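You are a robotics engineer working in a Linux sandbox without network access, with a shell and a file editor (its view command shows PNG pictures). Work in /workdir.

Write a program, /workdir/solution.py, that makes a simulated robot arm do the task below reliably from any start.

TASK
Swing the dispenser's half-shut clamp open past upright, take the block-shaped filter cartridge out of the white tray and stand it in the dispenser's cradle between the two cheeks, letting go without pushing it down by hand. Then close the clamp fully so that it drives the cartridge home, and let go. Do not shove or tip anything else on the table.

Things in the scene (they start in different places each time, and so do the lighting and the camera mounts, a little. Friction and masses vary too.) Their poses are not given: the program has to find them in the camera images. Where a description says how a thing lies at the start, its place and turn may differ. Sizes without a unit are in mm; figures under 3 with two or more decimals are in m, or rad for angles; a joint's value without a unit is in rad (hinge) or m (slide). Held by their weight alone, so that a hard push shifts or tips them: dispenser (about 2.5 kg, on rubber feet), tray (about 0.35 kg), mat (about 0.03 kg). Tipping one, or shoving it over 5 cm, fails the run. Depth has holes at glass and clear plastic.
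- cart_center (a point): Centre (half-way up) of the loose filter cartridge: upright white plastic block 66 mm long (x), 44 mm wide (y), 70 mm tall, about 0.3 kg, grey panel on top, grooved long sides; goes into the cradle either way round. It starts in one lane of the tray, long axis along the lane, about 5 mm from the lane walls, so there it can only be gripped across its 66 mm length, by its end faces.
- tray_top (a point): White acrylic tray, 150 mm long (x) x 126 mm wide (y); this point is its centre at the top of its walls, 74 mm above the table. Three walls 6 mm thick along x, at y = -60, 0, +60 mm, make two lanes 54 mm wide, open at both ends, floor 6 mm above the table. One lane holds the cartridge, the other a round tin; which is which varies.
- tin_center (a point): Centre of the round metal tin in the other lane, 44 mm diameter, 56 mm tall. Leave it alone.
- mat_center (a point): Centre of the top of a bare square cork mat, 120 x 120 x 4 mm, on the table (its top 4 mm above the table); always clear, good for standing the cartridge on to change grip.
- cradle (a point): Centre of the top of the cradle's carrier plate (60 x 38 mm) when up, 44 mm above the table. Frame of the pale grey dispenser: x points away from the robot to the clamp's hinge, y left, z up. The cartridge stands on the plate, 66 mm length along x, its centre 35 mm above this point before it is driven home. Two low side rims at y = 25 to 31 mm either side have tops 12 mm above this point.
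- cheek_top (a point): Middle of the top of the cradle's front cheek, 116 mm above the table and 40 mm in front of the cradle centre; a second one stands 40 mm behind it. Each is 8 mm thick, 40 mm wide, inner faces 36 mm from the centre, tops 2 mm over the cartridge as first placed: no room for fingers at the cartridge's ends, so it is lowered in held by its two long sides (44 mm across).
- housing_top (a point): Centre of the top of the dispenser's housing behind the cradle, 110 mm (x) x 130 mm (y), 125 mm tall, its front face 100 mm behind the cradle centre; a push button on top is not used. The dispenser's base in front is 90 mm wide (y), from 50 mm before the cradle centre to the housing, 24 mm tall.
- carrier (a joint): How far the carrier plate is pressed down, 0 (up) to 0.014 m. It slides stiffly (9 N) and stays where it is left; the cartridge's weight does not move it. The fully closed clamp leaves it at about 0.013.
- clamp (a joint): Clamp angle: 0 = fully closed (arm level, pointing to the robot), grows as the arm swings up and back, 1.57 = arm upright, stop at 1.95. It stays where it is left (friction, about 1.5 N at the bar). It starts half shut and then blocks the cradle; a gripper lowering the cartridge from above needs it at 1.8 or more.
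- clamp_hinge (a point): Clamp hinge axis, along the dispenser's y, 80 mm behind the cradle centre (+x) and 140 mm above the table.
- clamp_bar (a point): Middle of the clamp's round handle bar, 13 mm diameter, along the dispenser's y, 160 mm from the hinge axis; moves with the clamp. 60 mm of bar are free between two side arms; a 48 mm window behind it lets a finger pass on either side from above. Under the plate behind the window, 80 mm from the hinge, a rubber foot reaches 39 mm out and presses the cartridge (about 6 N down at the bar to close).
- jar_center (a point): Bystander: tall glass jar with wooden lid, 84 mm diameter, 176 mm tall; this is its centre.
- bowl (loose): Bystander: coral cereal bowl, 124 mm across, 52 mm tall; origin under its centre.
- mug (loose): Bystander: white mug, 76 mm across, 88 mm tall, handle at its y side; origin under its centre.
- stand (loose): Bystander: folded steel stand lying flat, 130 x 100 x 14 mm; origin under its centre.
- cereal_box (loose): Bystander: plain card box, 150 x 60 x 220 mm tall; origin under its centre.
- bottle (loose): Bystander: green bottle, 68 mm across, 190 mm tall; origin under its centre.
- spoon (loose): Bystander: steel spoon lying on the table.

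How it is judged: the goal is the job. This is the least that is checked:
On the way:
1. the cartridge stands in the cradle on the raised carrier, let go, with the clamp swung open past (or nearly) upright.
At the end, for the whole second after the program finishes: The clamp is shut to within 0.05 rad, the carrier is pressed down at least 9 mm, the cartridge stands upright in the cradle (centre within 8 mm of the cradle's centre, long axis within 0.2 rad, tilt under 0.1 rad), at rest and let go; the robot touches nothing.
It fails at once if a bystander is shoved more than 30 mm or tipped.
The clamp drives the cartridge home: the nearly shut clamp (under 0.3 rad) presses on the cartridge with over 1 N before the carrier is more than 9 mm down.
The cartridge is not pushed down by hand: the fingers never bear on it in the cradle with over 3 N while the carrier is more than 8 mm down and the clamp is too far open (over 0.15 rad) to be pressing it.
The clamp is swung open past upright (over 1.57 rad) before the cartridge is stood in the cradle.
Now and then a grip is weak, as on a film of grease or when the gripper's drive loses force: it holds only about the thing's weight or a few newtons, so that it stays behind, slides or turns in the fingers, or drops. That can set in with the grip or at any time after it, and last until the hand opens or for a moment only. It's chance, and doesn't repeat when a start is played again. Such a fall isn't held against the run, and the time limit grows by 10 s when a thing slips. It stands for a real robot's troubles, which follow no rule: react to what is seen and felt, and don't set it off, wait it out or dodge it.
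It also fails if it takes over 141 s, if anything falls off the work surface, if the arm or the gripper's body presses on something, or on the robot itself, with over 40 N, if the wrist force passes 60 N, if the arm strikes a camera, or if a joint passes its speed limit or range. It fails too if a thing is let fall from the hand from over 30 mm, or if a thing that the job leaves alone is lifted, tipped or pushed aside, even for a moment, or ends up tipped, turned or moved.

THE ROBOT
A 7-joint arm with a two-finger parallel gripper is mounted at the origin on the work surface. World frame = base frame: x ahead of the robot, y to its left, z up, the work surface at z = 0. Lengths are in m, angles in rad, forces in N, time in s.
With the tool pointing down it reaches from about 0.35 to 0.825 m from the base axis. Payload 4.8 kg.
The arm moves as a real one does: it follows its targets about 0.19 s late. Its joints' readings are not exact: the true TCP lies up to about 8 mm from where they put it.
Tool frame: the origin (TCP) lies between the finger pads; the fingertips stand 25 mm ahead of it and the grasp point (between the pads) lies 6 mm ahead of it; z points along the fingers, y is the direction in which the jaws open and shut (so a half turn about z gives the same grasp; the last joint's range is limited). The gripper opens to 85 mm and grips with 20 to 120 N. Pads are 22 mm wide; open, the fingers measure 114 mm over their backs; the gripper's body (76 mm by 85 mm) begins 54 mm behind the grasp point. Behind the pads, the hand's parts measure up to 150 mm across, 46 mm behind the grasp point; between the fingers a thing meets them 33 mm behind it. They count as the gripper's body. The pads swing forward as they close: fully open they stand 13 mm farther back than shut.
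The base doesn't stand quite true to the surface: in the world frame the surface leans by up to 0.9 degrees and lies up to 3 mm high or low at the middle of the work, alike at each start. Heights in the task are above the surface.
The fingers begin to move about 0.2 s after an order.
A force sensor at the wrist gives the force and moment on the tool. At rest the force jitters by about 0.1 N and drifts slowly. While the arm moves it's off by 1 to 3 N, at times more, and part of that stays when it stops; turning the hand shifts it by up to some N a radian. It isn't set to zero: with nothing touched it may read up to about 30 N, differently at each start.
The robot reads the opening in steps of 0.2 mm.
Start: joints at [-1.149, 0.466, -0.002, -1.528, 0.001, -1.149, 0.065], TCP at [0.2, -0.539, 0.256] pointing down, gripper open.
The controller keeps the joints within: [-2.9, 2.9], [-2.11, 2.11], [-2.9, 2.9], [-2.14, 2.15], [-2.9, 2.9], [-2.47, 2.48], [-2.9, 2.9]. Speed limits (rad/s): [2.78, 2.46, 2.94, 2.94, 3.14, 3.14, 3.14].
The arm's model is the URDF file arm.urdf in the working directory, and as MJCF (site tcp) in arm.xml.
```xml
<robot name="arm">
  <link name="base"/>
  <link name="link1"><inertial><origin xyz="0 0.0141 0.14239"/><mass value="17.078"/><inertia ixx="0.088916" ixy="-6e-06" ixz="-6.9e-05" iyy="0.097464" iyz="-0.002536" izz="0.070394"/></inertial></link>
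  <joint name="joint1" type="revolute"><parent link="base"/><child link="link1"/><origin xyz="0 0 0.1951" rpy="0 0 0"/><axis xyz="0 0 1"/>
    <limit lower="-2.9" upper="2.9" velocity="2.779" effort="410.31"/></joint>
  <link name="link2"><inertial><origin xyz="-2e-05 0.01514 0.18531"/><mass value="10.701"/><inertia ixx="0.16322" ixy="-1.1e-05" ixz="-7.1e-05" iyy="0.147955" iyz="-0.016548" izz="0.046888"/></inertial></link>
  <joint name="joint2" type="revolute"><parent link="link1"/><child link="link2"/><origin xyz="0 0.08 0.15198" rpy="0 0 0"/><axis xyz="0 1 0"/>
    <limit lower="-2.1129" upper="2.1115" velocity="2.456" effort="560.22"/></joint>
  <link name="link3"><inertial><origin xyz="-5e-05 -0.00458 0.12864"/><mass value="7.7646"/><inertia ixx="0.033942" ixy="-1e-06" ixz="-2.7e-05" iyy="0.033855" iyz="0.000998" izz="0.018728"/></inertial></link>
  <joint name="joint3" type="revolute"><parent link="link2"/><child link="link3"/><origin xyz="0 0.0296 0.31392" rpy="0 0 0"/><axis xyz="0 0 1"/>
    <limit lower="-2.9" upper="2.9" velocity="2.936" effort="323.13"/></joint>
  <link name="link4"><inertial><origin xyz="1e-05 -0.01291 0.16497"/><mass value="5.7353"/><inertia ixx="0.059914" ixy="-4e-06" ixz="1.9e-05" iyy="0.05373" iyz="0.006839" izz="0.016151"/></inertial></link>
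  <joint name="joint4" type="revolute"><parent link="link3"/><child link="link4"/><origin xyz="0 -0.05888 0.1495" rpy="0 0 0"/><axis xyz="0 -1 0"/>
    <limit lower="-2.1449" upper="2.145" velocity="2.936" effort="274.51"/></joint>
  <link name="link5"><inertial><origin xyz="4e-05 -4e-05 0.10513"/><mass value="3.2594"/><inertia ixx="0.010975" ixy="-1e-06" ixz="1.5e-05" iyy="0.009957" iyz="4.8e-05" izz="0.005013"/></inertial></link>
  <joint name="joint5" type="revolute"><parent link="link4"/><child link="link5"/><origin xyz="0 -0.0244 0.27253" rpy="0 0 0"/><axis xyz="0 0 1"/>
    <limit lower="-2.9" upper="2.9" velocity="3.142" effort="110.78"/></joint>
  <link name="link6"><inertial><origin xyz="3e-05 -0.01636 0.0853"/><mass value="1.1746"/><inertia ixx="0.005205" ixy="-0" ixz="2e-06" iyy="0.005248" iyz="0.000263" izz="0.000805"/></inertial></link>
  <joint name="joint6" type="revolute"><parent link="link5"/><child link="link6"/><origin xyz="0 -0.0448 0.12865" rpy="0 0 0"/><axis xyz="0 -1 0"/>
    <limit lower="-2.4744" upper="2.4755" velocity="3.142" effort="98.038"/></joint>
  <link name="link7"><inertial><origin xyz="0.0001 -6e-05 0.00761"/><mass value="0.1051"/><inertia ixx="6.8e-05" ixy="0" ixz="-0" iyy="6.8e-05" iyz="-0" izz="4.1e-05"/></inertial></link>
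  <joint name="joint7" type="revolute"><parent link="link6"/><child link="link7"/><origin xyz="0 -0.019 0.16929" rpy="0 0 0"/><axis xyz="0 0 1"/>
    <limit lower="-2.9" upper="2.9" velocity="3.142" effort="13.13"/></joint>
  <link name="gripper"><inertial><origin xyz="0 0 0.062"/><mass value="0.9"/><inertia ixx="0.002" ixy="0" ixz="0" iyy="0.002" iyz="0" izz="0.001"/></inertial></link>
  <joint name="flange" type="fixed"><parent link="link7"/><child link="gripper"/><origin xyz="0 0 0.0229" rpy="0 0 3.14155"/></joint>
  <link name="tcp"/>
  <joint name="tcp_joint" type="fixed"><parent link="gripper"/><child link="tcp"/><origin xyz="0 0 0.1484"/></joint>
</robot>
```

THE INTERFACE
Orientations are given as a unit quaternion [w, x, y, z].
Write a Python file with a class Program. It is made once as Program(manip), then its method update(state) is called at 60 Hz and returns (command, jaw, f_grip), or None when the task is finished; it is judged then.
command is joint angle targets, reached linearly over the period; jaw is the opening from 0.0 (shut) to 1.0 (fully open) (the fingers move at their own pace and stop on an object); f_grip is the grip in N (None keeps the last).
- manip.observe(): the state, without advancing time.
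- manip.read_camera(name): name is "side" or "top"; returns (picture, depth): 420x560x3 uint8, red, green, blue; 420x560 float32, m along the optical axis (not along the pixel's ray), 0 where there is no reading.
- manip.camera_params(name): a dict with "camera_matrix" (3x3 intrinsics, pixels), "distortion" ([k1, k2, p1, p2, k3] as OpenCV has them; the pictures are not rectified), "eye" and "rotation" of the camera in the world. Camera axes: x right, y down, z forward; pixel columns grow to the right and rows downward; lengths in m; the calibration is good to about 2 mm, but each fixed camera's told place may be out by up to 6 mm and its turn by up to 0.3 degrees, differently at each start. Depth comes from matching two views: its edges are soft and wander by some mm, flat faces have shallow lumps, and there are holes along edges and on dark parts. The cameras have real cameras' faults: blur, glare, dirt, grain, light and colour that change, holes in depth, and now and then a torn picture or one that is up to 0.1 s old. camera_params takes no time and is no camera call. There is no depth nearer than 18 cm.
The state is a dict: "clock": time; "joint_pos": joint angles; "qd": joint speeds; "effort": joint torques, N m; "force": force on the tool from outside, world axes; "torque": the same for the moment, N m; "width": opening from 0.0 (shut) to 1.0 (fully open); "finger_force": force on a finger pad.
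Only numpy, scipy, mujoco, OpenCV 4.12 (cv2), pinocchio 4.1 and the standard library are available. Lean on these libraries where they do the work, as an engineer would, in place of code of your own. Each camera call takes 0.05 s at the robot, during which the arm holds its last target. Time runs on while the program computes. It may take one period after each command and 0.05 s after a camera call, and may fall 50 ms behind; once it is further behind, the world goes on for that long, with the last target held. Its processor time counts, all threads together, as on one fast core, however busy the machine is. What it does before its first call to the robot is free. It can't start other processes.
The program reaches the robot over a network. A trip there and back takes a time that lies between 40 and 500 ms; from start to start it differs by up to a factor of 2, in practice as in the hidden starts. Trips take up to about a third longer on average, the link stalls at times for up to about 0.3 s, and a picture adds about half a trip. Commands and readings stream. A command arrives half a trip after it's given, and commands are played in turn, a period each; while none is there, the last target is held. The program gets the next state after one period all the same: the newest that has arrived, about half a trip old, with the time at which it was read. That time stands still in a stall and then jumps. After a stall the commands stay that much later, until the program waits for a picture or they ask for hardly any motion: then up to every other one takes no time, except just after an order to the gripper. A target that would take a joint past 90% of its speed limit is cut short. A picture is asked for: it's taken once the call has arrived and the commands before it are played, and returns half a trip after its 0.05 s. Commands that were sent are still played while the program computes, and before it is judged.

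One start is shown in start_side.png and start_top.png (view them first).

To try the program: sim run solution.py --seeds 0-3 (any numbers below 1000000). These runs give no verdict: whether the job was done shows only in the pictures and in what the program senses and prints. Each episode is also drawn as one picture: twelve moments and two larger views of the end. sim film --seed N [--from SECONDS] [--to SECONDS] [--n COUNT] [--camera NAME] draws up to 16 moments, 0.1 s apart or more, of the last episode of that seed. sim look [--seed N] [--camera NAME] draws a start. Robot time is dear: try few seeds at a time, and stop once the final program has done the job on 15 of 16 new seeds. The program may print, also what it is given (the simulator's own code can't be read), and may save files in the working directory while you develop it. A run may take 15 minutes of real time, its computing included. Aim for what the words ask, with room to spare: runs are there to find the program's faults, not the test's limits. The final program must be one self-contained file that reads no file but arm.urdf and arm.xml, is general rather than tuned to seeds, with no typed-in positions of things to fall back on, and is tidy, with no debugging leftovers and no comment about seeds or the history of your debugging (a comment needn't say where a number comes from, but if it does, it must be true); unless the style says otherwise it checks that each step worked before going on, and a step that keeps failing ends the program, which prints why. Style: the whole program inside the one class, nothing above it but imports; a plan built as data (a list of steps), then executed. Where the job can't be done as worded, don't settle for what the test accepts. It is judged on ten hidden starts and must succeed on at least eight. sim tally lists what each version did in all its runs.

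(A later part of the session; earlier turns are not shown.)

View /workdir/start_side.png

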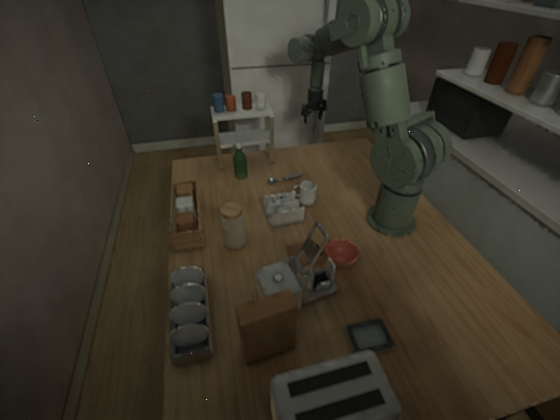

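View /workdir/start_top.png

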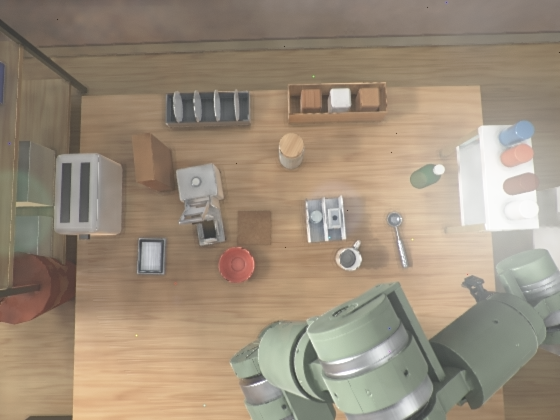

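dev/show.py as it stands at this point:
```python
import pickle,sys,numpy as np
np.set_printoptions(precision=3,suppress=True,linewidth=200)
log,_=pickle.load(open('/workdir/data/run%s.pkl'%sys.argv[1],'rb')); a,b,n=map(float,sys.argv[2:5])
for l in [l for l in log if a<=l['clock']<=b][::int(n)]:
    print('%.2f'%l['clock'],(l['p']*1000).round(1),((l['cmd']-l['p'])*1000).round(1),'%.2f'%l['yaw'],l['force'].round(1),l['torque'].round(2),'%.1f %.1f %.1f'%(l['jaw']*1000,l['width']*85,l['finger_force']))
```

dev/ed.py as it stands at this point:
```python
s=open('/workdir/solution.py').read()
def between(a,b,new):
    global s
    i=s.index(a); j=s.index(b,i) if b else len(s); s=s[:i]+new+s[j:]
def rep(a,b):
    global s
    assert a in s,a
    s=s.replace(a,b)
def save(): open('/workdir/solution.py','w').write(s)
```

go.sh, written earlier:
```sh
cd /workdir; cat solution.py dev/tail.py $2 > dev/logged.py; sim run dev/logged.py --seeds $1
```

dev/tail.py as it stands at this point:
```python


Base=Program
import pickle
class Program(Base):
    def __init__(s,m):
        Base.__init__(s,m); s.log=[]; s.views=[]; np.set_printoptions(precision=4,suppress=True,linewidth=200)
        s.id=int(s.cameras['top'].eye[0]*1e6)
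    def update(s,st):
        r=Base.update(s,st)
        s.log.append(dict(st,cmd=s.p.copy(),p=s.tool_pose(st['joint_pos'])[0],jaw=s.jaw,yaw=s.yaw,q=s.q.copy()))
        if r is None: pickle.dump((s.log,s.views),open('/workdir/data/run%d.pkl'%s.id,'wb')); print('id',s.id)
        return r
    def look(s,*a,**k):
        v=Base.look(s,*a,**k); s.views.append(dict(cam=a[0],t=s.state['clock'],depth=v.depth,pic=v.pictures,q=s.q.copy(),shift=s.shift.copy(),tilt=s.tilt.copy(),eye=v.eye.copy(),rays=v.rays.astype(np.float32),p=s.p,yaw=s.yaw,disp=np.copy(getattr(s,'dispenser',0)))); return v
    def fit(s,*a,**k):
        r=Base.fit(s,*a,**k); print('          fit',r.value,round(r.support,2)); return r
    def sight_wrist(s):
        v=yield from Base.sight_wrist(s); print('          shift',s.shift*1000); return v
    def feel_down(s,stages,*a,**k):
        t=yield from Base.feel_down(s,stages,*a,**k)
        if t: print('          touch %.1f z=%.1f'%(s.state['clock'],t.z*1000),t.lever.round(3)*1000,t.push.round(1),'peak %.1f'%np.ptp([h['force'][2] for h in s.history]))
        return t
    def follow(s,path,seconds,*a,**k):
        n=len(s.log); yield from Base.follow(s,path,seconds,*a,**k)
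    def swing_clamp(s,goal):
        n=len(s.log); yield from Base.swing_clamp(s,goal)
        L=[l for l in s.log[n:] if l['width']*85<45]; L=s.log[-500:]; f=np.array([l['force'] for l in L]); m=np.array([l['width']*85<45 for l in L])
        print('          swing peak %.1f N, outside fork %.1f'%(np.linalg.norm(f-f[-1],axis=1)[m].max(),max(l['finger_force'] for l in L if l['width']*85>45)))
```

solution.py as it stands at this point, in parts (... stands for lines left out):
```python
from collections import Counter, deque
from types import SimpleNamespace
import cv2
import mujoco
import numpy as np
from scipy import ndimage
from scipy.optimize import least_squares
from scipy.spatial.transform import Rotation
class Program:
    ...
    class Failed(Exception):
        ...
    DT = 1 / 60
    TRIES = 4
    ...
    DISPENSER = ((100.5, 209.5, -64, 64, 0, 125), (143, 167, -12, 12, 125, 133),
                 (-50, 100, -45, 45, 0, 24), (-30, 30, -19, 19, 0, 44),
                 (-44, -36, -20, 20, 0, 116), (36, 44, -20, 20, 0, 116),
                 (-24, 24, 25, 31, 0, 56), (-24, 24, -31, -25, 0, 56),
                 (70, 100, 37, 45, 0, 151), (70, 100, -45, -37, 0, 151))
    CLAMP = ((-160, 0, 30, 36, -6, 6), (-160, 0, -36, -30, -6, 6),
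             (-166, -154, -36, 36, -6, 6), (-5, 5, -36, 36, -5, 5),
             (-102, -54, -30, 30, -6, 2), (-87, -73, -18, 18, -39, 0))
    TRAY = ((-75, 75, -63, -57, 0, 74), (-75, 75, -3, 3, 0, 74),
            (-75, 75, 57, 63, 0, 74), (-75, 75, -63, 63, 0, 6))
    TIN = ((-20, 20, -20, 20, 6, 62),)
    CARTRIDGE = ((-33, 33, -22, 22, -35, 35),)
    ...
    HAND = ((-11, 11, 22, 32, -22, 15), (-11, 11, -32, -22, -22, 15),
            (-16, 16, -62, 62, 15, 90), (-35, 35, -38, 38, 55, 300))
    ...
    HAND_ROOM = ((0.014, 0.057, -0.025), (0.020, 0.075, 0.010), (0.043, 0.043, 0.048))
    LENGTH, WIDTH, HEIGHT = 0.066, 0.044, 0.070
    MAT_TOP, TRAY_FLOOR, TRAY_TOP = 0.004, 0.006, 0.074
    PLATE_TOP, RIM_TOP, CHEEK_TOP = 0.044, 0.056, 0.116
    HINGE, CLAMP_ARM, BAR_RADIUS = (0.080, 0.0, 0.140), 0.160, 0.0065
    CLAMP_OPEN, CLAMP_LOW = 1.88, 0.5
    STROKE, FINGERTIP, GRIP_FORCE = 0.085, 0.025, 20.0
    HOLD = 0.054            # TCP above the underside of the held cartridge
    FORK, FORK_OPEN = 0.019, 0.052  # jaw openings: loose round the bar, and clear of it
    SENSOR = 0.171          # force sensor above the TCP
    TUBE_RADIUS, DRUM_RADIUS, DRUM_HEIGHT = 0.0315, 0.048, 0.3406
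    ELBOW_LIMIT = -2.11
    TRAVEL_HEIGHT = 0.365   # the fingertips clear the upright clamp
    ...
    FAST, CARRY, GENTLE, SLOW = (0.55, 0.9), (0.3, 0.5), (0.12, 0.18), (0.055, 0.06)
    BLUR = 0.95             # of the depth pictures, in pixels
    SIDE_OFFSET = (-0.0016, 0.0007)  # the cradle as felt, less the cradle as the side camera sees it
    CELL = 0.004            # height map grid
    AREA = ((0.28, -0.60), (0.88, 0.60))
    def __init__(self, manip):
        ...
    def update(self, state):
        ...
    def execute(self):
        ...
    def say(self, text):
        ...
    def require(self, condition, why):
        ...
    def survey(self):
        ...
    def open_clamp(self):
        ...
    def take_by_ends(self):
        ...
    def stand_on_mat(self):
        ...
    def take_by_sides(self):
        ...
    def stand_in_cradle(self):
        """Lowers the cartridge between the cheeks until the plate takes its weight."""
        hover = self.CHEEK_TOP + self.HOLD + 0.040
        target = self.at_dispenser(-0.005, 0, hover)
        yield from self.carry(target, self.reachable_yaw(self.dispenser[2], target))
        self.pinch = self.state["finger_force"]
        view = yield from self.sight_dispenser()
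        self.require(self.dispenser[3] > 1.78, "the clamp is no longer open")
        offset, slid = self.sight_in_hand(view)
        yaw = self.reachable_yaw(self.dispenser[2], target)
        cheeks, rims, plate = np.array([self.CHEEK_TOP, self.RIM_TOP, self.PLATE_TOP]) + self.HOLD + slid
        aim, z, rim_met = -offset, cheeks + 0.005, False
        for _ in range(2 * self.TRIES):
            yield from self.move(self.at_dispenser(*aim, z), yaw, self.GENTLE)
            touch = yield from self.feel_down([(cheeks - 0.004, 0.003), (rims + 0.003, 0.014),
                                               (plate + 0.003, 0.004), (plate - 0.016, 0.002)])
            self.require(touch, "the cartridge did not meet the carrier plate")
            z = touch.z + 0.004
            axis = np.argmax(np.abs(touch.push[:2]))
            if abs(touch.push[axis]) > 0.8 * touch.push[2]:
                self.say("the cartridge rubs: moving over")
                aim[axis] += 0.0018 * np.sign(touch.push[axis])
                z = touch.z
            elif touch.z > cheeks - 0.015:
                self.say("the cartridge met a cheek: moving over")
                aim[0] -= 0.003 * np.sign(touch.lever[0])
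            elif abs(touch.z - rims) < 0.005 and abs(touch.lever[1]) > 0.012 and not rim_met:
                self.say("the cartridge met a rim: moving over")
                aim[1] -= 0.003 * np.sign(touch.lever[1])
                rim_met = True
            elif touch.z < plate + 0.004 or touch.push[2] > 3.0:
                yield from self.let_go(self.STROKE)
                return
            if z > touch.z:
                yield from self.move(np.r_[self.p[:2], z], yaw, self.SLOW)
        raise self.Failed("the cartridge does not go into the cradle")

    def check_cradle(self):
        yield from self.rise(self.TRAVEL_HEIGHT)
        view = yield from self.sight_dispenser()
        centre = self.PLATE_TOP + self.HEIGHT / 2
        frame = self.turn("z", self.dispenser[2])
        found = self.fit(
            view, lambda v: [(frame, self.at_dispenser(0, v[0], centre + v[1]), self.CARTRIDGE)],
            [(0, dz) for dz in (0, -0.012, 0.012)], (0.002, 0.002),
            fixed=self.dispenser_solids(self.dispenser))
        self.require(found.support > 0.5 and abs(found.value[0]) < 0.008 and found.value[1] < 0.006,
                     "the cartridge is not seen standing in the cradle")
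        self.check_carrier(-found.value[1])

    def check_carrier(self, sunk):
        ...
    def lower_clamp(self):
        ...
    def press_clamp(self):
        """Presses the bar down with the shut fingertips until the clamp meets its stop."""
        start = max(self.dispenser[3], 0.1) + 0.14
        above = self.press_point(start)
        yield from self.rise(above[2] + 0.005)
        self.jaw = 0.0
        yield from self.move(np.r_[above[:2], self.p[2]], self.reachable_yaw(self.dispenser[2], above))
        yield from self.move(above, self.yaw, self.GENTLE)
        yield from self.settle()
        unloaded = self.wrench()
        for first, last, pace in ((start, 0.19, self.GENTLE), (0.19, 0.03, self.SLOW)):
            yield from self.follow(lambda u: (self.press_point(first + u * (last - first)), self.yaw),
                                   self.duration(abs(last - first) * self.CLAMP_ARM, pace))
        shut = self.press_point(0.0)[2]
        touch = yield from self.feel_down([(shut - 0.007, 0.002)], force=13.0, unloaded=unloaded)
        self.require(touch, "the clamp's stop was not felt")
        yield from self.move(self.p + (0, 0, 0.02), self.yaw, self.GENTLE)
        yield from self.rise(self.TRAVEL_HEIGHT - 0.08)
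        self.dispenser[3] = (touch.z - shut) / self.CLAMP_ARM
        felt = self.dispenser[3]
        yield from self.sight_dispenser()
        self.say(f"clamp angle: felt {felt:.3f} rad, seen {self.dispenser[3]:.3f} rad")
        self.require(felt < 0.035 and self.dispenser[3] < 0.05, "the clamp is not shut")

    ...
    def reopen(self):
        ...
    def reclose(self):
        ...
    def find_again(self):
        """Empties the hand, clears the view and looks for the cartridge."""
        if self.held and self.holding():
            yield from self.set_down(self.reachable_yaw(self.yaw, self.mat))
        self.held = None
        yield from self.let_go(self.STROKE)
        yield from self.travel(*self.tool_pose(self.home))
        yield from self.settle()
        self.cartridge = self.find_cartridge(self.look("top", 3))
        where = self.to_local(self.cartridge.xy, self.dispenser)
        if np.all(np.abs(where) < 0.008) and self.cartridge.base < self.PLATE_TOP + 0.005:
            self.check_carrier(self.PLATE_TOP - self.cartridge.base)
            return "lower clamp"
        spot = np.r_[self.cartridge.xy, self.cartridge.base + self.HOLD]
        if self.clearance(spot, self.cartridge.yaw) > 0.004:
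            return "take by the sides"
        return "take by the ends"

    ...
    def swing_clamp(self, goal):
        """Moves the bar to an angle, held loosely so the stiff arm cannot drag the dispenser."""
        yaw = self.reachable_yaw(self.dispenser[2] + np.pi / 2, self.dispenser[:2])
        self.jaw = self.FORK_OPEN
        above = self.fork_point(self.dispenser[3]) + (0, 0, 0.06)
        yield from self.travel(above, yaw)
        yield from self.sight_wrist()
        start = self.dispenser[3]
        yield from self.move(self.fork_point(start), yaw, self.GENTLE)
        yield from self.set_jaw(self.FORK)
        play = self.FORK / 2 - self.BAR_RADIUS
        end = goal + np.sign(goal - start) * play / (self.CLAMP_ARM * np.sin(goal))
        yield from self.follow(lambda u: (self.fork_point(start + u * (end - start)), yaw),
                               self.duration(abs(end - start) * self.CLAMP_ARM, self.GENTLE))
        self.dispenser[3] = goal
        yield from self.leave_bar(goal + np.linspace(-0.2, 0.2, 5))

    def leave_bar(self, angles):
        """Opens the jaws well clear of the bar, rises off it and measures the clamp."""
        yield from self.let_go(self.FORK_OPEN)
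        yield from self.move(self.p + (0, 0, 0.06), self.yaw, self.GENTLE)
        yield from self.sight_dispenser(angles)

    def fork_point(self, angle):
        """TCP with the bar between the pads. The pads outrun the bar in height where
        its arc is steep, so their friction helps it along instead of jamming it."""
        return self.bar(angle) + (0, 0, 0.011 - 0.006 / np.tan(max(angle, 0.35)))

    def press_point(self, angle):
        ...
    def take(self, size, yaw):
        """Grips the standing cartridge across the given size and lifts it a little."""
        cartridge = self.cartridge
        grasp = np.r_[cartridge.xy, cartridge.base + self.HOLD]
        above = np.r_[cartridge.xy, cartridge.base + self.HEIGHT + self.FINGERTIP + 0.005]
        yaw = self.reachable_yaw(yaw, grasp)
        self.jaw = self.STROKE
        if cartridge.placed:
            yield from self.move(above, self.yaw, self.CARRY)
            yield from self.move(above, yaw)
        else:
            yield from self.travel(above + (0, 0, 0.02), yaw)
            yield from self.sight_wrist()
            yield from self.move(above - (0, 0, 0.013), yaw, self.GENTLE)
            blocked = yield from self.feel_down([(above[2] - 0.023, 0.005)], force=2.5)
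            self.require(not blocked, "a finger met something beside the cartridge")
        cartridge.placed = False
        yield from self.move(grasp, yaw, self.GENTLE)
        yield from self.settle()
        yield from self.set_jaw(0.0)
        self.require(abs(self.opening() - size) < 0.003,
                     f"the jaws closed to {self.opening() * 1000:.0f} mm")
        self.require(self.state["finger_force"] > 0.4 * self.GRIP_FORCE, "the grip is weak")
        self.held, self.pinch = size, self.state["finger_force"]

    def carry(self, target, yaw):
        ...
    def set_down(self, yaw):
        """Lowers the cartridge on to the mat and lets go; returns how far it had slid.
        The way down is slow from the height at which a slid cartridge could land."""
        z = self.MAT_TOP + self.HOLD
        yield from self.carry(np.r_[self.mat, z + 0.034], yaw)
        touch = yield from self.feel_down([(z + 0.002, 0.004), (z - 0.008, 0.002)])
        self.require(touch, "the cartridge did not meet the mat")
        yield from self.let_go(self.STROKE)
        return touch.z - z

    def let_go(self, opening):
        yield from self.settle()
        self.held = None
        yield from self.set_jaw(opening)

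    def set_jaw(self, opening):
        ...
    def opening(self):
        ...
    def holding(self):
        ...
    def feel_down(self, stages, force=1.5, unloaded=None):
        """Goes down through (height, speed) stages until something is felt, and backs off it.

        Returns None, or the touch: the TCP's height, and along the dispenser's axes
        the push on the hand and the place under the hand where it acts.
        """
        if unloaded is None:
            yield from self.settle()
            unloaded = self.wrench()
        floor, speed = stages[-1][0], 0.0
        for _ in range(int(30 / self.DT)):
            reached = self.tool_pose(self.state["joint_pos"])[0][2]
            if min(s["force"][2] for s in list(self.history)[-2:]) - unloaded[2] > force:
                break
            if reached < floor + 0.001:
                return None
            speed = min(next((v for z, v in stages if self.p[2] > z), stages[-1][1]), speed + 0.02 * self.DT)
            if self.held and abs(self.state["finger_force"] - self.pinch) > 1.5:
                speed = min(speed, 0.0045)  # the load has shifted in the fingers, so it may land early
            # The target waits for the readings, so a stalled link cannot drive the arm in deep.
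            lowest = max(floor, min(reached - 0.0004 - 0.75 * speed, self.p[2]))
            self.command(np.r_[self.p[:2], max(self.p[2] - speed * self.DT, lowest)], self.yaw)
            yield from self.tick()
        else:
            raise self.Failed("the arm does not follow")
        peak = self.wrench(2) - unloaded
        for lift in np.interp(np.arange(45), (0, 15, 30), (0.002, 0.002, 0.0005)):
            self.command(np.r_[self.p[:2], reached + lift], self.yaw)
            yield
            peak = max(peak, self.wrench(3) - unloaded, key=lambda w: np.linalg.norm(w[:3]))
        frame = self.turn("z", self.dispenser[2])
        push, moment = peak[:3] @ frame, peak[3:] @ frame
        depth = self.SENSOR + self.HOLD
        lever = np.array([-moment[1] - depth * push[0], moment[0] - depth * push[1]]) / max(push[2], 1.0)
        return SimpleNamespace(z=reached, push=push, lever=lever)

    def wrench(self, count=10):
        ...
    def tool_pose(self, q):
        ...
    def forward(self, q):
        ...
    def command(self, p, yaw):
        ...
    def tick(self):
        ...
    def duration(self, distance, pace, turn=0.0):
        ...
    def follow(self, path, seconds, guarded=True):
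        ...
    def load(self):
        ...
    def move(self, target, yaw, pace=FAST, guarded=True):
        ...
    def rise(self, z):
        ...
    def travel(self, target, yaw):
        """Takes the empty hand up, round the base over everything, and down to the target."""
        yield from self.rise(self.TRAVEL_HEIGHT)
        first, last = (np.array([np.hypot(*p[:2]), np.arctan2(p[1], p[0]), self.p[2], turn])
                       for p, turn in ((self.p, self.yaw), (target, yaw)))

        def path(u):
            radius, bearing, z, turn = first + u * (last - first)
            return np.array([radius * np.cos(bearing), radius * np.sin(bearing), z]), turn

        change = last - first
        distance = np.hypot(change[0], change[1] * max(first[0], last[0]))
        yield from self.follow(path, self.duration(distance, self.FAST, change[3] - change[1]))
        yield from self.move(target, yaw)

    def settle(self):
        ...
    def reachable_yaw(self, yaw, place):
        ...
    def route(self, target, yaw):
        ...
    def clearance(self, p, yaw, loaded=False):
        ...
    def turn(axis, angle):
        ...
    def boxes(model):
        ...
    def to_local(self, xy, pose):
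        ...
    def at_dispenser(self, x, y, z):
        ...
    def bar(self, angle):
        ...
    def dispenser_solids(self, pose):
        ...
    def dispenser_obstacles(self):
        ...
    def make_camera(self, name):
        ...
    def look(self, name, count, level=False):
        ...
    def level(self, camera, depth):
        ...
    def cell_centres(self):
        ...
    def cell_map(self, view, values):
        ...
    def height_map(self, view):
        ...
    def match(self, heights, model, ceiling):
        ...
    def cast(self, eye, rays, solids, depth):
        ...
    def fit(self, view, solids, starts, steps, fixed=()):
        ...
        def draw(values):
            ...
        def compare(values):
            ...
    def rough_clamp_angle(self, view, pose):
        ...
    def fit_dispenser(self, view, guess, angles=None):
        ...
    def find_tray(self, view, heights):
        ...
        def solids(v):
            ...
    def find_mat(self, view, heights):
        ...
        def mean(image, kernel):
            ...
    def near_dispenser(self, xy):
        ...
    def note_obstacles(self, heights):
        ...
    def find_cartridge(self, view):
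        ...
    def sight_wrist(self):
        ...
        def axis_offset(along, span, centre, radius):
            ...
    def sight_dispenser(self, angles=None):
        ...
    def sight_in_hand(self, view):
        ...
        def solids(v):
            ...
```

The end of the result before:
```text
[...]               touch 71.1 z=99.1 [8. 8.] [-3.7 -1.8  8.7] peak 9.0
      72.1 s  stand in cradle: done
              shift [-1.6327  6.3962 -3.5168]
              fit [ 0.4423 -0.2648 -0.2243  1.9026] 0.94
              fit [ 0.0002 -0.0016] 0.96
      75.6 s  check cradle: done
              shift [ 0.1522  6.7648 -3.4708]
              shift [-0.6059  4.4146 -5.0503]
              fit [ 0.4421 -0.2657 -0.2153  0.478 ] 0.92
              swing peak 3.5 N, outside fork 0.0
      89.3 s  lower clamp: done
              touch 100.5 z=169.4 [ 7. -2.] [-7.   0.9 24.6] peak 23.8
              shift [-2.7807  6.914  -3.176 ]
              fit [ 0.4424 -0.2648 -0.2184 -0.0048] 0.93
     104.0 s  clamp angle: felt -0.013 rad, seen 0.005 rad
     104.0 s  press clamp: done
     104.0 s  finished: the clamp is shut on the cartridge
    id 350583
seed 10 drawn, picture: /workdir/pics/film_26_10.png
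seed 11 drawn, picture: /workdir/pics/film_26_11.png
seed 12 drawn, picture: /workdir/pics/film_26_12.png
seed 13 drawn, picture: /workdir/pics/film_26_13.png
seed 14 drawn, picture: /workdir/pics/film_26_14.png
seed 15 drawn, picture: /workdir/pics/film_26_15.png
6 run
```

```bash
cd /workdir; python dev/show.py 380019 9.5 13.2 8 | cut -c1-120; python dev/show.py 380019 66 77 16 | cut -c1-120
```

```text
9.50 [ 413.  -257.6  262.3] [ -0.4  -3.1 -13.2] -1.75 [ 3.4 17.2  9.9] [-0.08  0.3  -0.49] 52.0 51.9 0.0
9.63 [ 412.7 -259.1  255.6] [-0.1 -1.6 -6.5] -1.75 [ 3.5 18.3 10.1] [-0.09  0.28 -0.5 ] 19.0 51.9 0.0
9.77 [ 412.5 -260.   251.4] [ 0.1 -0.7 -2.4] -1.75 [ 3.4 17.7 10.2] [-0.07  0.29 -0.5 ] 19.0 51.9 0.0
9.90 [ 412.6 -260.4  249.6] [ 0.  -0.3 -0.6] -1.75 [ 3.3 18.  10.2] [-0.07  0.29 -0.51] 19.0 51.9 0.0
10.03 [ 412.8 -260.6  249.4] [-0.2 -0.1 -0.4] -1.75 [ 3.3 17.9 10.2] [-0.08  0.3  -0.49] 19.0 49.6 0.0
10.16 [ 412.8 -260.6  249.4] [-0.2 -0.1 -0.3] -1.75 [ 3.3 17.9 10.3] [-0.09  0.28 -0.48] 19.0 31.4 0.0
10.30 [ 412.8 -260.6  249.3] [-0.2 -0.1 -0.3] -1.75 [ 3.3 17.9 10.4] [-0.07  0.29 -0.5 ] 19.0 19.0 0.0
10.43 [ 412.8 -260.6  249.3] [ 0.2 -0.2  0.2] -1.75 [ 3.3 17.8 10.3] [-0.08  0.3  -0.49] 19.0 19.0 0.0
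10.57 [ 412.8 -260.6  249.3] [ 1.3 -0.4  1.6] -1.75 [ 3.3 18.  10.1] [-0.07  0.3  -0.48] 19.0 19.0 0.0
10.70 [ 412.7 -260.6  249.3] [ 3.6 -0.8  4.5] -1.75 [ 3.3 18.  10.3] [-0.09  0.3  -0.49] 19.0 19.0 0.0
10.82 [ 412.7 -260.5  248.9] [ 7.5 -1.6  9.3] -1.75 [ 3.4 17.7 10.5] [-0.08  0.32 -0.51] 19.0 19.0 0.0
10.97 [ 412.6 -260.5  248.6] [13.1 -2.6 15.6] -1.75 [ 3.4 17.9 10.5] [-0.07  0.3  -0.48] 19.0 19.0 0.0
11.10 [ 411.9 -260.1  249.3] [21.2 -4.4 21.9] -1.75 [ 2.9 18.2 10.1] [-0.06  0.33 -0.49] 19.0 19.0 0.0
11.23 [ 415.8 -262.3  254.8] [26.7 -3.9 24.2] -1.75 [ 1.7 20.3  9.6] [ 0.42  0.62 -0.51] 19.0 19.0 1.1
11.37 [ 421.3 -264.   261.1] [32.5 -4.2 25.7] -1.75 [-1.2 22.1 12.4] [ 0.72  1.07 -0.53] 19.0 19.0 2.5
11.50 [ 427.9 -264.9  267.7] [38.9 -5.7 26.5] -1.75 [-4.  20.1 15.2] [ 0.35  1.68 -0.51] 19.0 19.0 3.8
11.63 [ 436.2 -266.4  275.2] [44.9 -6.8 25.4] -1.75 [-5.  21.  17.7] [ 0.44  1.87 -0.5 ] 19.0 19.0 4.3
11.77 [ 446.5 -268.4  283.3] [49.7 -7.6 22.3] -1.75 [-6.3 21.7 21. ] [ 0.61  2.16 -0.51] 19.0 19.0 5.1
11.90 [ 459.1 -270.9  291. ] [52.3 -7.8 17.9] -1.75 [-1.7 19.7 15.3] [ 0.32  1.24 -0.51] 19.0 19.0 2.6
12.03 [ 472.9 -273.6  297.8] [53.3 -7.9 12.9] -1.75 [ 0.2 19.5 13.6] [ 0.15  1.   -0.51] 19.0 19.0 1.9
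12.17 [ 487.7 -276.4  303.3] [52.1 -7.5  7.8] -1.75 [ 0.9 18.3 13.6] [ 0.1   0.84 -0.49] 19.0 19.0 1.4
12.30 [ 502.9 -279.3  307.2] [49.  -6.8  3.2] -1.75 [ 1.2 18.2 12.3] [ 0.05  0.7  -0.5 ] 19.0 19.0 1.2
12.43 [ 517.9 -282.1  309.6] [44.1 -5.8 -0.4] -1.75 [ 1.4 18.1 12.7] [ 0.02  0.65 -0.49] 19.0 19.0 1.0
12.57 [ 532.1 -284.8  310.4] [37.8 -4.6 -2.8] -1.75 [ 1.1 18.2 11.9] [-0.01  0.56 -0.5 ] 19.0 19.0 0.8
12.70 [ 545.  -287.2  310. ] [30.8 -3.2 -3.7] -1.75 [ 2.5 17.8 11.6] [-0.01  0.55 -0.49] 19.0 19.0 0.7
12.83 [ 556.3 -288.9  309. ] [23.2 -2.2 -3.7] -1.75 [ 1.8 16.6 10.6] [-0.3   0.59 -0.47] 19.0 19.0 0.7
12.97 [ 565.7 -289.9  307.7] [15.8 -1.6 -3. ] -1.75 [ 2.2 16.9 10.4] [-0.3   0.58 -0.47] 19.0 19.0 0.7
13.10 [ 572.7 -290.6  306.5] [ 9.5 -1.  -2. ] -1.75 [ 1.7 16.7  9.5] [-0.28  0.59 -0.49] 19.0 19.0 0.7
66.00 [ 451.9 -267.5  117.4] [ 0.1  0.1 -4.5] -0.18 [ 3.4 16.2  7.7] [-0.57  0.36 -0.36] 0.0 43.6 26.8
66.27 [ 451.8 -267.5  113.7] [ 0.2  0.1 -1.6] -0.18 [ 3.4 16.2  8. ] [-0.57  0.36 -0.38] 0.0 43.6 26.8
66.53 [ 451.8 -267.5  112.7] [ 0.1  0.1 -1.7] -0.18 [ 3.7 16.3  7.8] [-0.56  0.38 -0.38] 0.0 43.6 26.8
66.80 [ 452.4 -267.8  112.5] [-0.4  0.4 -2.5] -0.18 [ 3.4 16.8  8.9] [-0.51  0.43 -0.38] 0.0 43.6 26.9
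67.07 [ 452.3 -267.9  110.8] [-0.3  0.5  3.5] -0.18 [ 3.1  5.9 14.1] [-2.84  0.45 -0.45] 0.0 43.6 27.5
67.33 [ 452.3 -267.9  110.6] [-0.3  0.5  2.3] -0.18 [ 2.4  5.4 13.6] [-2.97  0.64 -0.47] 0.0 43.6 27.5
67.60 [ 452.3 -267.9  110.6] [-0.3  0.4  2.3] -0.18 [ 2.4  5.5 13.6] [-2.98  0.63 -0.47] 0.0 43.6 27.5
67.87 [ 452.3 -267.9  110.5] [-0.6 -1.3  1.8] -0.18 [ 2.5  5.3 13.6] [-2.96  0.64 -0.46] 0.0 43.6 27.5
68.13 [ 452.3 -267.9  110.6] [-0.6 -1.3  1.8] -0.18 [ 2.4  5.4 13.7] [-2.97  0.63 -0.47] 0.0 43.6 27.5
68.40 [ 452.3 -267.9  110.6] [-0.7 -1.3  1.8] -0.18 [ 2.6  5.3 13.7] [-2.99  0.6  -0.49] 0.0 43.6 27.5
68.66 [ 452.3 -267.9  110.6] [-0.7 -1.3  1.8] -0.18 [ 2.7  5.3 13.6] [-3.02  0.55 -0.5 ] 0.0 43.6 27.5
68.93 [ 452.3 -267.9  110.6] [-0.7 -1.3  1.8] -0.18 [ 2.7  5.3 13.5] [-3.    0.55 -0.5 ] 0.0 43.6 27.5
69.20 [ 452.3 -267.9  110.6] [-0.7 -1.3  1.8] -0.18 [ 2.6  5.3 13.6] [-3.    0.55 -0.49] 0.0 43.6 27.5
69.47 [ 452.3 -267.9  110.6] [-0.7 -1.3  1.8] -0.18 [ 2.8  5.4 13.6] [-2.98  0.55 -0.49] 0.0 43.6 27.5
69.73 [ 452.3 -267.9  110.6] [-0.7 -1.3  1.1] -0.18 [ 2.7  5.3 13.6] [-3.    0.55 -0.5 ] 0.0 43.6 27.5
69.99 [ 452.3 -267.9  110.6] [-0.7 -1.3  0.1] -0.18 [ 2.7  5.3 13.6] [-3.    0.55 -0.49] 0.0 43.6 27.5
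70.27 [ 452.3 -267.9  110.6] [-0.7 -1.3 -1. ] -0.18 [ 2.7  5.2 13.6] [-3.    0.54 -0.5 ] 0.0 43.6 27.5
70.53 [ 452.2 -267.9  110.4] [-0.6 -1.3 -1.9] -0.18 [ 3.2  4.3 14.3] [-3.2   0.41 -0.52] 0.0 43.6 27.6
70.80 [ 452.  -268.   109.2] [-0.4 -1.2 -1.7] -0.18 [ 1.2  6.7 13.1] [-2.66  0.78 -0.5 ] 0.0 43.6 27.5
71.07 [ 452.2 -268.1  108.2] [-0.6 -1.1 -1.9] -0.18 [ 0.5  7.9 12.4] [-2.39  0.96 -0.49] 0.0 43.6 27.4
71.33 [ 452.5 -268.2  107.3] [-0.9 -1.  -2. ] -0.18 [ 1.2  9.8 11.3] [-1.97  0.86 -0.46] 0.0 43.6 27.3
71.60 [ 452.6 -268.2  106.2] [-1. -1. -2.] -0.18 [ 3.   9.6 11.5] [-2.03  0.37 -0.51] 0.0 43.6 27.2
71.87 [ 452.5 -268.2  105.1] [-0.9 -1.  -2. ] -0.18 [ 1.9  8.7 12.4] [-2.26  0.61 -0.52] 0.0 43.6 27.3
72.13 [ 452.5 -268.2  104.1] [-0.9 -1.  -2. ] -0.18 [ 1.7  8.3 12.3] [-2.32  0.66 -0.53] 0.0 43.6 27.3
72.40 [ 452.5 -268.2  103. ] [-0.9 -1.  -2. ] -0.18 [ 1.9  8.1 12.7] [-2.37  0.67 -0.53] 0.0 43.6 27.3
72.67 [ 452.5 -268.2  102. ] [-0.9 -1.  -1.5] -0.18 [ 1.7  7.7 12.7] [-2.4   0.68 -0.54] 0.0 43.6 27.3
72.93 [ 452.5 -268.2  101. ] [-0.9 -1.  -1.1] -0.18 [ 1.5  7.5 13.2] [-2.44  0.67 -0.54] 0.0 43.6 27.4
73.20 [ 452.6 -268.2  100.6] [-1. -1.  2.] -0.18 [ 1.6  8.2 17.5] [-2.28  0.79 -0.54] 0.0 43.6 27.9
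73.47 [ 452.7 -268.3  100.4] [-1.  -0.9  1.8] -0.18 [-0.1  9.9 21.6] [-1.92  1.17 -0.55] 0.0 43.6 28.5
73.73 [ 452.7 -268.3  100.3] [-1.  -0.9  0.8] -0.18 [ 0.2  9.6 20.9] [-1.99  1.14 -0.54] 0.0 43.6 28.4
74.00 [ 452.7 -268.3  100.3] [-1.  -0.9  0.8] -0.18 [ 0.2  9.6 20.9] [-1.97  1.13 -0.54] 0.0 43.6 28.4
74.27 [ 452.6 -268.3  100.3] [-1.  -0.9  0.8] -0.18 [ 0.1  9.7 20.9] [-1.98  1.14 -0.55] 0.0 43.6 28.4
74.53 [ 452.6 -268.3  100.3] [-1.  -0.9  0.8] -0.18 [ 0.1  9.7 20.9] [-1.99  1.12 -0.54] 0.0 43.6 28.4
74.79 [ 452.7 -268.3  100.3] [-1.  -0.9  0.8] -0.18 [ 0.1  9.6 20.8] [-1.98  1.14 -0.55] 0.0 43.6 28.4
75.07 [ 452.6 -268.3  100.3] [-1.  -0.9  0.8] -0.18 [ 0.2  9.6 20.8] [-2.    1.12 -0.54] 0.0 43.6 28.4
75.33 [ 452.6 -268.3  100.3] [-1.  -0.9  0.8] -0.18 [ 0.2  9.6 21.1] [-1.98  1.14 -0.55] 0.0 43.6 28.4
75.60 [ 452.6 -268.3  100.3] [-1.  -0.9  0.8] -0.18 [ 0.1  9.6 21. ] [-2.    1.13 -0.53] 85.0 43.6 28.4
75.87 [ 452.6 -268.3  100.3] [-1.  -0.9  0.8] -0.18 [ 0.1  9.6 20.8] [-1.97  1.12 -0.53] 85.0 43.6 28.4
76.13 [ 452.7 -268.2  100.3] [-1.  -1.   0.8] -0.18 [ 3.4 16.3 10.6] [-0.58  0.35 -0.38] 85.0 56.6 0.0
76.40 [ 452.2 -268.9  100.3] [-0.5 -0.3  1.4] -0.18 [ 3.5 16.4 10.3] [-0.56  0.35 -0.36] 85.0 85.0 0.0
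76.67 [ 451.8 -269.5  100.3] [-0.2  0.3 32.8] -0.18 [ 3.5 16.5 10.1] [-0.56  0.36 -0.39] 85.0 85.0 0.0
76.92 [ 448.6 -267.5  101.8] [  3.   -1.7 115.7] -0.18 [ 3.9 16.   9.4] [-0.55  0.32 -0.36] 85.0 85.0 0.0
```

```bash
cd /workdir/dev; rm -f ../data/run*.pkl; python - <<'E'
from ed import *
between("        aim, z, rim_met","    def check_cradle",'''        aim, rim_met = -offset, False
        yield from self.move(self.at_dispenser(*aim, cheeks + 0.005), yaw, self.GENTLE)
        yield from self.settle()
        unloaded = self.wrench()
        for _ in range(2 * self.TRIES):
            touch = yield from self.feel_down([(cheeks - 0.003, 0.004), (rims + 0.003, 0.018),
                                               (plate + 0.003, 0.005), (plate - 0.016, 0.002)],
                                              unloaded=unloaded)
            self.require(touch, "the cartridge did not meet the carrier plate")
            axis = np.argmax(np.abs(touch.push[:2]))
            if touch.z < plate + 0.003:
                break
            if abs(touch.push[axis]) > 0.8 * touch.push[2]:
                self.say("the cartridge rubs: moving over")
                aim[axis] += 0.0025 * np.sign(touch.push[axis])
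            elif touch.z > cheeks - 0.015:
                self.say("the cartridge met a cheek: moving over")
                aim[0] -= 0.003 * np.sign(touch.lever[0])
            elif abs(touch.z - rims) < 0.005 and abs(touch.lever[1]) > 0.012 and not rim_met:
                self.say("the cartridge met a rim: moving over")
                aim[1] -= 0.003 * np.sign(touch.lever[1])
                rim_met = True
            elif touch.push[2] > 3.0:
                self.say("the cartridge had slid in the fingers and landed early")
                break
            yield from self.move(self.at_dispenser(*aim, touch.z + 0.005), yaw, self.GENTLE)
            yield from self.settle()
        else:
            raise self.Failed("the cartridge does not go into the cradle")
        yield from self.let_go(self.STROKE)

''')
rep("""        yield from self.rise(self.TRAVEL_HEIGHT)
        view = yield from self.sight_dispenser()
        centre""","""        yield from self.move(self.p + (0, 0, 0.05), self.yaw, self.GENTLE)
        yield from self.hover_over_bar()
        view = yield from self.sight_dispenser()
        centre""")
between("        yaw = self.reachable_yaw(self.dispenser[2] + np.pi / 2, self.dispenser[:2])","        yield from self.move(self.fork_point(start)",'''        if np.linalg.norm(self.p - self.over_bar()) > 0.015:
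            yield from self.hover_over_bar()
            yield from self.sight_wrist()
        start, yaw = self.dispenser[3], self.reachable_yaw(self.dispenser[2] + np.pi / 2, self.p)
''')
rep("    def leave_bar(",'''    def over_bar(self):
        return self.fork_point(self.dispenser[3]) + (0, 0, 0.055)

    def hover_over_bar(self):
        yield from self.rise(self.TRAVEL_HEIGHT)
        self.jaw = self.FORK_OPEN
        yield from self.travel(self.over_bar(), self.reachable_yaw(self.dispenser[2] + np.pi / 2, self.dispenser))

    def leave_bar(''')
rep("yield from self.move(self.p + (0, 0, 0.06), self.yaw, self.GENTLE)","yield from self.move(self.p + (0, 0, 0.055), self.yaw, self.GENTLE)")
rep("0.011 - 0.006 / np.tan(max(angle, 0.35))","np.interp(angle, (0.4, 1.25), (-0.006, 0.015))")
between("        if cartridge.placed:","        yield from self.settle()",'''        if cartridge.placed:
            yield from self.move(above, self.yaw, self.CARRY)
            yield from self.move(above, yaw)
        else:
            yield from self.travel(above + (0, 0, 0.012), yaw)
            yield from self.sight_wrist()
            yield from self.move(above, yaw, self.GENTLE)
        cartridge.placed = False
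        yield from self.move(grasp, yaw, self.GENTLE)
''')
rep("Grips the standing cartridge across the given size and lifts it a little.","Grips the standing cartridge across the given size.")
rep("""        yield from self.settle()
        self.held = None
""","""        self.held = None
""")
rep("""        self.held = None
        yield from self.let_go(self.STROKE)
""","""        yield from self.let_go(self.STROKE)
""")
rep("z + 0.034], yaw)","z + 0.032], yaw)")
rep("(z + 0.002, 0.004)","(z + 0.002, 0.005)")
rep("reached - 0.0004 - 0.75 * speed","reached - 0.001 - 0.7 * speed")
rep("np.interp(np.arange(45), (0, 15, 30), (0.002, 0.002, 0.0005))","np.interp(np.arange(36), (0, 15, 30), (0.002, 0.002, 0.0005))")
rep("(0.19, 0.03, self.SLOW)","(0.19, 0.025, self.SLOW)")
save()
E
python - <<'E'
s=open('tail.py').read()
s=s.replace("pickle.dump((s.log,s.views)","pickle.dump((s.log,[])")
s=s.replace("""'peak %.1f'%np.ptp([h['force'][2] for h in s.history]))""","""'beyond %.1f'%(1000*(t.z-min(l['p'][2] for l in s.log[-40:]))))""")
i=s.index("    def look");j=s.index("    def fit"); s=s[:i]+s[j:]
open('tail.py','w').write(s)
E
bash go.sh 16-21 | grep -v "shift"
```

```text
seed 16: ran (93.79 s, 1.21 s of it while the program computed)
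  peaks (forces smoothed over 0.04 s; joint_speed as a share of its limit): {'wrist_N': 26.67, 'joint_speed': 0.58}
  printed:
              fit [ 0.4985  0.2324 -0.0809  1.4908] 0.94
              fit [ 0.5078  0.2313 -0.0633  1.4868] 0.95
              fit [ 0.5581 -0.3205 -0.0957  0.0089  0.0307 -0.0008] 0.95
       0.0 s  survey: done
              fit [ 0.5075  0.2313 -0.0635  1.8944] 0.97
              swing peak 3.5 N, outside fork 0.0
      16.1 s  open clamp: done
      24.6 s  take by the ends: done
              touch 39.9 z=60.2 [ -1. -12.] [-7.   5.1 28.6] beyond 0.1
      40.5 s  stand on mat: done
      45.5 s  take by the sides: done
              fit [ 0.5076  0.2314 -0.0636  1.8954] 0.98
              fit [ 0.0015  0.0019 -0.0031  0.0338] 0.81
              touch 63.0 z=96.4 [  5. -11.] [1.1 1.6 8.8] beyond 0.1
      63.7 s  stand in cradle: done
              fit [ 0.5075  0.2312 -0.0624  1.8936] 0.93
              fit [-0.0002 -0.0002] 0.94
      69.8 s  check cradle: done
              fit [ 0.5076  0.2318 -0.0663  0.5403] 0.93
              swing peak 3.0 N, outside fork 0.0
      78.7 s  lower clamp: done
              touch 88.8 z=170.7 [6. 2.] [-5.7 -1.1 24.3] beyond 0.5
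              fit [ 0.5075  0.2314 -0.063  -0.0097] 0.93
      92.2 s  clamp angle: felt -0.005 rad, seen -0.008 rad
      92.2 s  press clamp: done
      92.2 s  finished: the clamp is shut on the cartridge
    id 354042
seed 17: ran (96.41 s, 1.2 s of it while the program computed)
  peaks (forces smoothed over 0.04 s; joint_speed as a share of its limit): {'wrist_N': 27.62, 'joint_speed': 0.57}
  printed:
              fit [ 0.4387 -0.3534 -0.0611  1.107 ] 0.96
              fit [ 0.4447 -0.363  -0.0563  1.0944] 0.94
              fit [ 0.4447  0.1173 -0.2624 -0.0137  0.0293 -0.0014] 0.94
       0.0 s  survey: done
              fit [ 0.4455 -0.3629 -0.0529  1.8766] 0.96
              swing peak 3.4 N, outside fork 0.0
      16.8 s  open clamp: done
      25.8 s  take by the ends: done
              touch 41.2 z=58.0 [-4.  9.] [-4.4 -3.1 23.6] beyond 0.2
      41.9 s  stand on mat: done
      47.0 s  take by the sides: done
              fit [ 0.4453 -0.3637 -0.0484  1.8779] 0.97
              fit [ 0.003   0.0007 -0.0012  0.0334] 0.86
              touch 64.1 z=98.8 [ 1. 20.] [-1.3  4.4  8.7] beyond 0.5
      64.9 s  stand in cradle: done
              fit [ 0.4453 -0.363  -0.0567  1.8635] 0.95
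              fit [-0.0005 -0.0003] 0.97
      71.7 s  check cradle: done
              fit [ 0.4452 -0.3631 -0.0558  0.5415] 0.94
              swing peak 3.0 N, outside fork 0.0
      81.2 s  lower clamp: done
              touch 91.1 z=171.7 [10. -2.] [-9.5  3.2 25.6] beyond 0.5
              fit [ 0.4447 -0.364  -0.0513 -0.0086] 0.92
      94.8 s  clamp angle: felt 0.001 rad, seen -0.002 rad
      94.8 s  press clamp: done
      94.8 s  finished: the clamp is shut on the cartridge
    id 381024
seed 18: ran (103.77 s, 1.02 s of it while the program computed)
  peaks (forces smoothed over 0.04 s; joint_speed as a share of its limit): {'wrist_N': 27.97, 'joint_speed': 0.58}
  printed:
              fit [ 0.4581  0.2862 -0.2085  0.6334] 0.93
              fit [ 0.4581  0.2902 -0.2069  0.618 ] 0.92
              fit [ 0.6128 -0.1028  0.4427 -0.0009 -0.0293 -0.0114] 0.93
       0.0 s  survey: done
              fit [ 0.4581  0.2897 -0.203   1.8759] 0.94
              swing peak 4.5 N, outside fork 0.0
      21.8 s  open clamp: done
      30.5 s  take by the ends: done
              touch 45.9 z=58.5 [ -4. -15.] [-4.6  1.2 29.9] beyond 0.1
      46.6 s  stand on mat: done
      51.9 s  take by the sides: done
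              fit [ 0.4579  0.2899 -0.2047  1.8743] 0.95
              fit [0.0021 0.0041 0.0017 0.0026] 0.8
              touch 70.0 z=99.5 [ 20. -13.] [-3.7 -1.9  8.9] beyond 0.6
      70.9 s  stand in cradle: done
              fit [ 0.4582  0.2898 -0.204   1.8719] 0.9
              fit [ 0.0021 -0.0004] 0.95
      77.9 s  check cradle: done
              fit [ 0.4582  0.2901 -0.2047  0.5043] 0.91
              swing peak 3.0 N, outside fork 0.0
      88.1 s  lower clamp: done
              touch 98.0 z=171.7 [5. 7.] [-2.7 -4.4 23. ] beyond 0.6
              fit [ 0.4579  0.29   -0.2061 -0.0024] 0.9
     102.1 s  clamp angle: felt 0.001 rad, seen 0.005 rad
     102.1 s  press clamp: done
     102.1 s  finished: the clamp is shut on the cartridge
    id 363797
seed 19: ran (101.74 s, 1.03 s of it while the program computed)
  peaks (forces smoothed over 0.04 s; joint_speed as a share of its limit): {'wrist_N': 22.8, 'joint_speed': 0.58}
  printed:
              fit [ 0.542   0.2392 -0.2272  1.3518] 0.94
              fit [ 0.5449  0.231  -0.2135  1.3445] 0.94
              fit [ 0.4099 -0.3141 -0.1665  0.0006 -0.0299  0.0134] 0.95
       0.0 s  survey: done
              fit [ 0.5446  0.2309 -0.2132  1.8824] 0.95
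              swing peak 2.8 N, outside fork 0.0
      16.9 s  open clamp: done
      26.4 s  take by the ends: done
              touch 42.3 z=58.0 [-13. -19.] [-3.   2.1 11.4] beyond 0.1
      42.9 s  stand on mat: done
      48.1 s  take by the sides: done
              fit [ 0.5449  0.2308 -0.2124  1.8809] 0.96
              fit [ 0.005   0.0021 -0.0004  0.0665] 0.77
              touch 57.6 z=170.4 [-31.  -3.] [ 0.4  0.8 11.2] beyond 0.8
      57.6 s  the cartridge met a cheek: moving over
              touch 69.7 z=99.1 [28. -3.] [-1.7 -3.1  8.4] beyond 0.4
      70.5 s  stand in cradle: done
              fit [ 0.5444  0.2306 -0.2115  1.8823] 0.92
              fit [0.0023 0.0006] 0.96
      76.9 s  check cradle: done
              fit [ 0.5448  0.2309 -0.2125  0.5296] 0.92
              swing peak 3.5 N, outside fork 0.0
      86.1 s  lower clamp: done
              touch 96.1 z=171.0 [7. 4.] [-3.  -1.4 21.2] beyond 0.4
              fit [ 0.5444  0.2314 -0.2155  0.0154] 0.91
     100.1 s  clamp angle: felt -0.003 rad, seen 0.019 rad
     100.1 s  press clamp: done
     100.1 s  finished: the clamp is shut on the cartridge
    id 376673
seed 20: ran (101.83 s, 1.18 s of it while the program computed)
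  peaks (forces smoothed over 0.04 s; joint_speed as a share of its limit): {'wrist_N': 28.94, 'joint_speed': 0.58}
  printed:
              fit [0.4874 0.2965 0.0106 0.893 ] 0.97
              fit [0.4965 0.2989 0.0179 0.8597] 0.92
              fit [ 0.4347 -0.2335  0.171  -0.0027  0.0311 -0.0024] 0.94
       0.0 s  survey: done
              fit [0.4966 0.2989 0.0186 1.8793] 0.94
              swing peak 5.1 N, outside fork 0.0
      20.8 s  open clamp: done
      30.1 s  take by the ends: done
              touch 44.8 z=59.0 [  0. -12.] [-5.1  4.6 31.2] beyond 0.1
      45.5 s  stand on mat: done
      50.8 s  take by the sides: done
              fit [0.4964 0.2989 0.0181 1.8788] 0.94
              fit [ 0.0007  0.0013  0.0008 -0.0073] 0.87
              touch 68.7 z=98.6 [  8. -16.] [-3.5 -1.3  9. ] beyond 0.5
      69.6 s  stand in cradle: done
              fit [0.4968 0.2994 0.014  1.8775] 0.92
              fit [ 0.0003 -0.0017] 0.97
      76.2 s  check cradle: done
              fit [0.4966 0.299  0.0179 0.5555] 0.92
              swing peak 3.4 N, outside fork 0.0
      86.0 s  lower clamp: done
              touch 96.2 z=171.4 [4. 5.] [-4.5 -4.2 25.1] beyond 0.4
              fit [0.4967 0.2985 0.0189 0.0003] 0.92
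     100.1 s  clamp angle: felt -0.000 rad, seen 0.017 rad
     100.1 s  press clamp: done
     100.1 s  finished: the clamp is shut on the cartridge
    id 375546
seed 21: ran (112.01 s, 1.25 s of it while the program computed)
  peaks (forces smoothed over 0.04 s; joint_speed as a share of its limit): {'wrist_N': 26.34, 'joint_speed': 0.57}
  printed:
              fit [ 0.4484 -0.242  -0.2031  0.614 ] 0.94
              fit [ 0.4383 -0.2467 -0.201   0.6128] 0.92
              fit [0.4331 0.2134 0.0512 0.0076 0.0306 0.0019] 0.91
       0.0 s  survey: done
              fit [ 0.4385 -0.2468 -0.2057  1.8781] 0.94
              swing peak 4.2 N, outside fork 0.0
      19.3 s  open clamp: done
      28.2 s  take by the ends: done
              touch 43.4 z=58.7 [-13.   3.] [-4.3 -1.8 21.7] beyond 0.1
      44.1 s  stand on mat: done
      49.3 s  take by the sides: done
              fit [ 0.4384 -0.2463 -0.2111  1.8814] 0.95
              fit [ 0.0059  0.0014 -0.0008  0.1129] 0.89
              touch 58.5 z=171.5 [-37.   2.] [-0.1  0.2  5.8] beyond 1.7
      58.5 s  the cartridge met a cheek: moving over
              touch 64.4 z=167.1 [31.  2.] [-15.    0.2  11.4] beyond 4.4
      64.4 s  the cartridge rubs: moving over
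              touch 68.2 z=169.9 [-38.  -5.] [ 3.3 -0.3  2.3] beyond 1.6
      68.2 s  the cartridge rubs: moving over
              touch 78.9 z=100.6 [-32.  -0.] [ 3.2 -0.2  8.7] beyond 0.7
      79.8 s  stand in cradle: done
              fit [ 0.4382 -0.2478 -0.1976  1.8821] 0.92
              fit [ 0.0003 -0.0014] 0.93
      86.8 s  check cradle: done
              fit [ 0.4386 -0.2472 -0.2035  0.5133] 0.92
              swing peak 4.0 N, outside fork 0.0
      96.5 s  lower clamp: done
              touch 106.7 z=170.8 [ 1. -6.] [-1.5  5.6 25.6] beyond 0.5
              fit [ 0.4379 -0.2467 -0.2047 -0.0085] 0.92
     110.3 s  clamp angle: felt -0.004 rad, seen -0.008 rad
     110.3 s  press clamp: done
     110.3 s  finished: the clamp is shut on the cartridge
    id 374849
seed 16 drawn, picture: /workdir/pics/film_32_16.png
seed 17 drawn, picture: /workdir/pics/film_32_17.png
seed 18 drawn, picture: /workdir/pics/film_32_18.png
seed 19 drawn, picture: /workdir/pics/film_32_19.png
seed 20 drawn, picture: /workdir/pics/film_32_20.png
seed 21 drawn, picture: /workdir/pics/film_32_21.png
6 run
```

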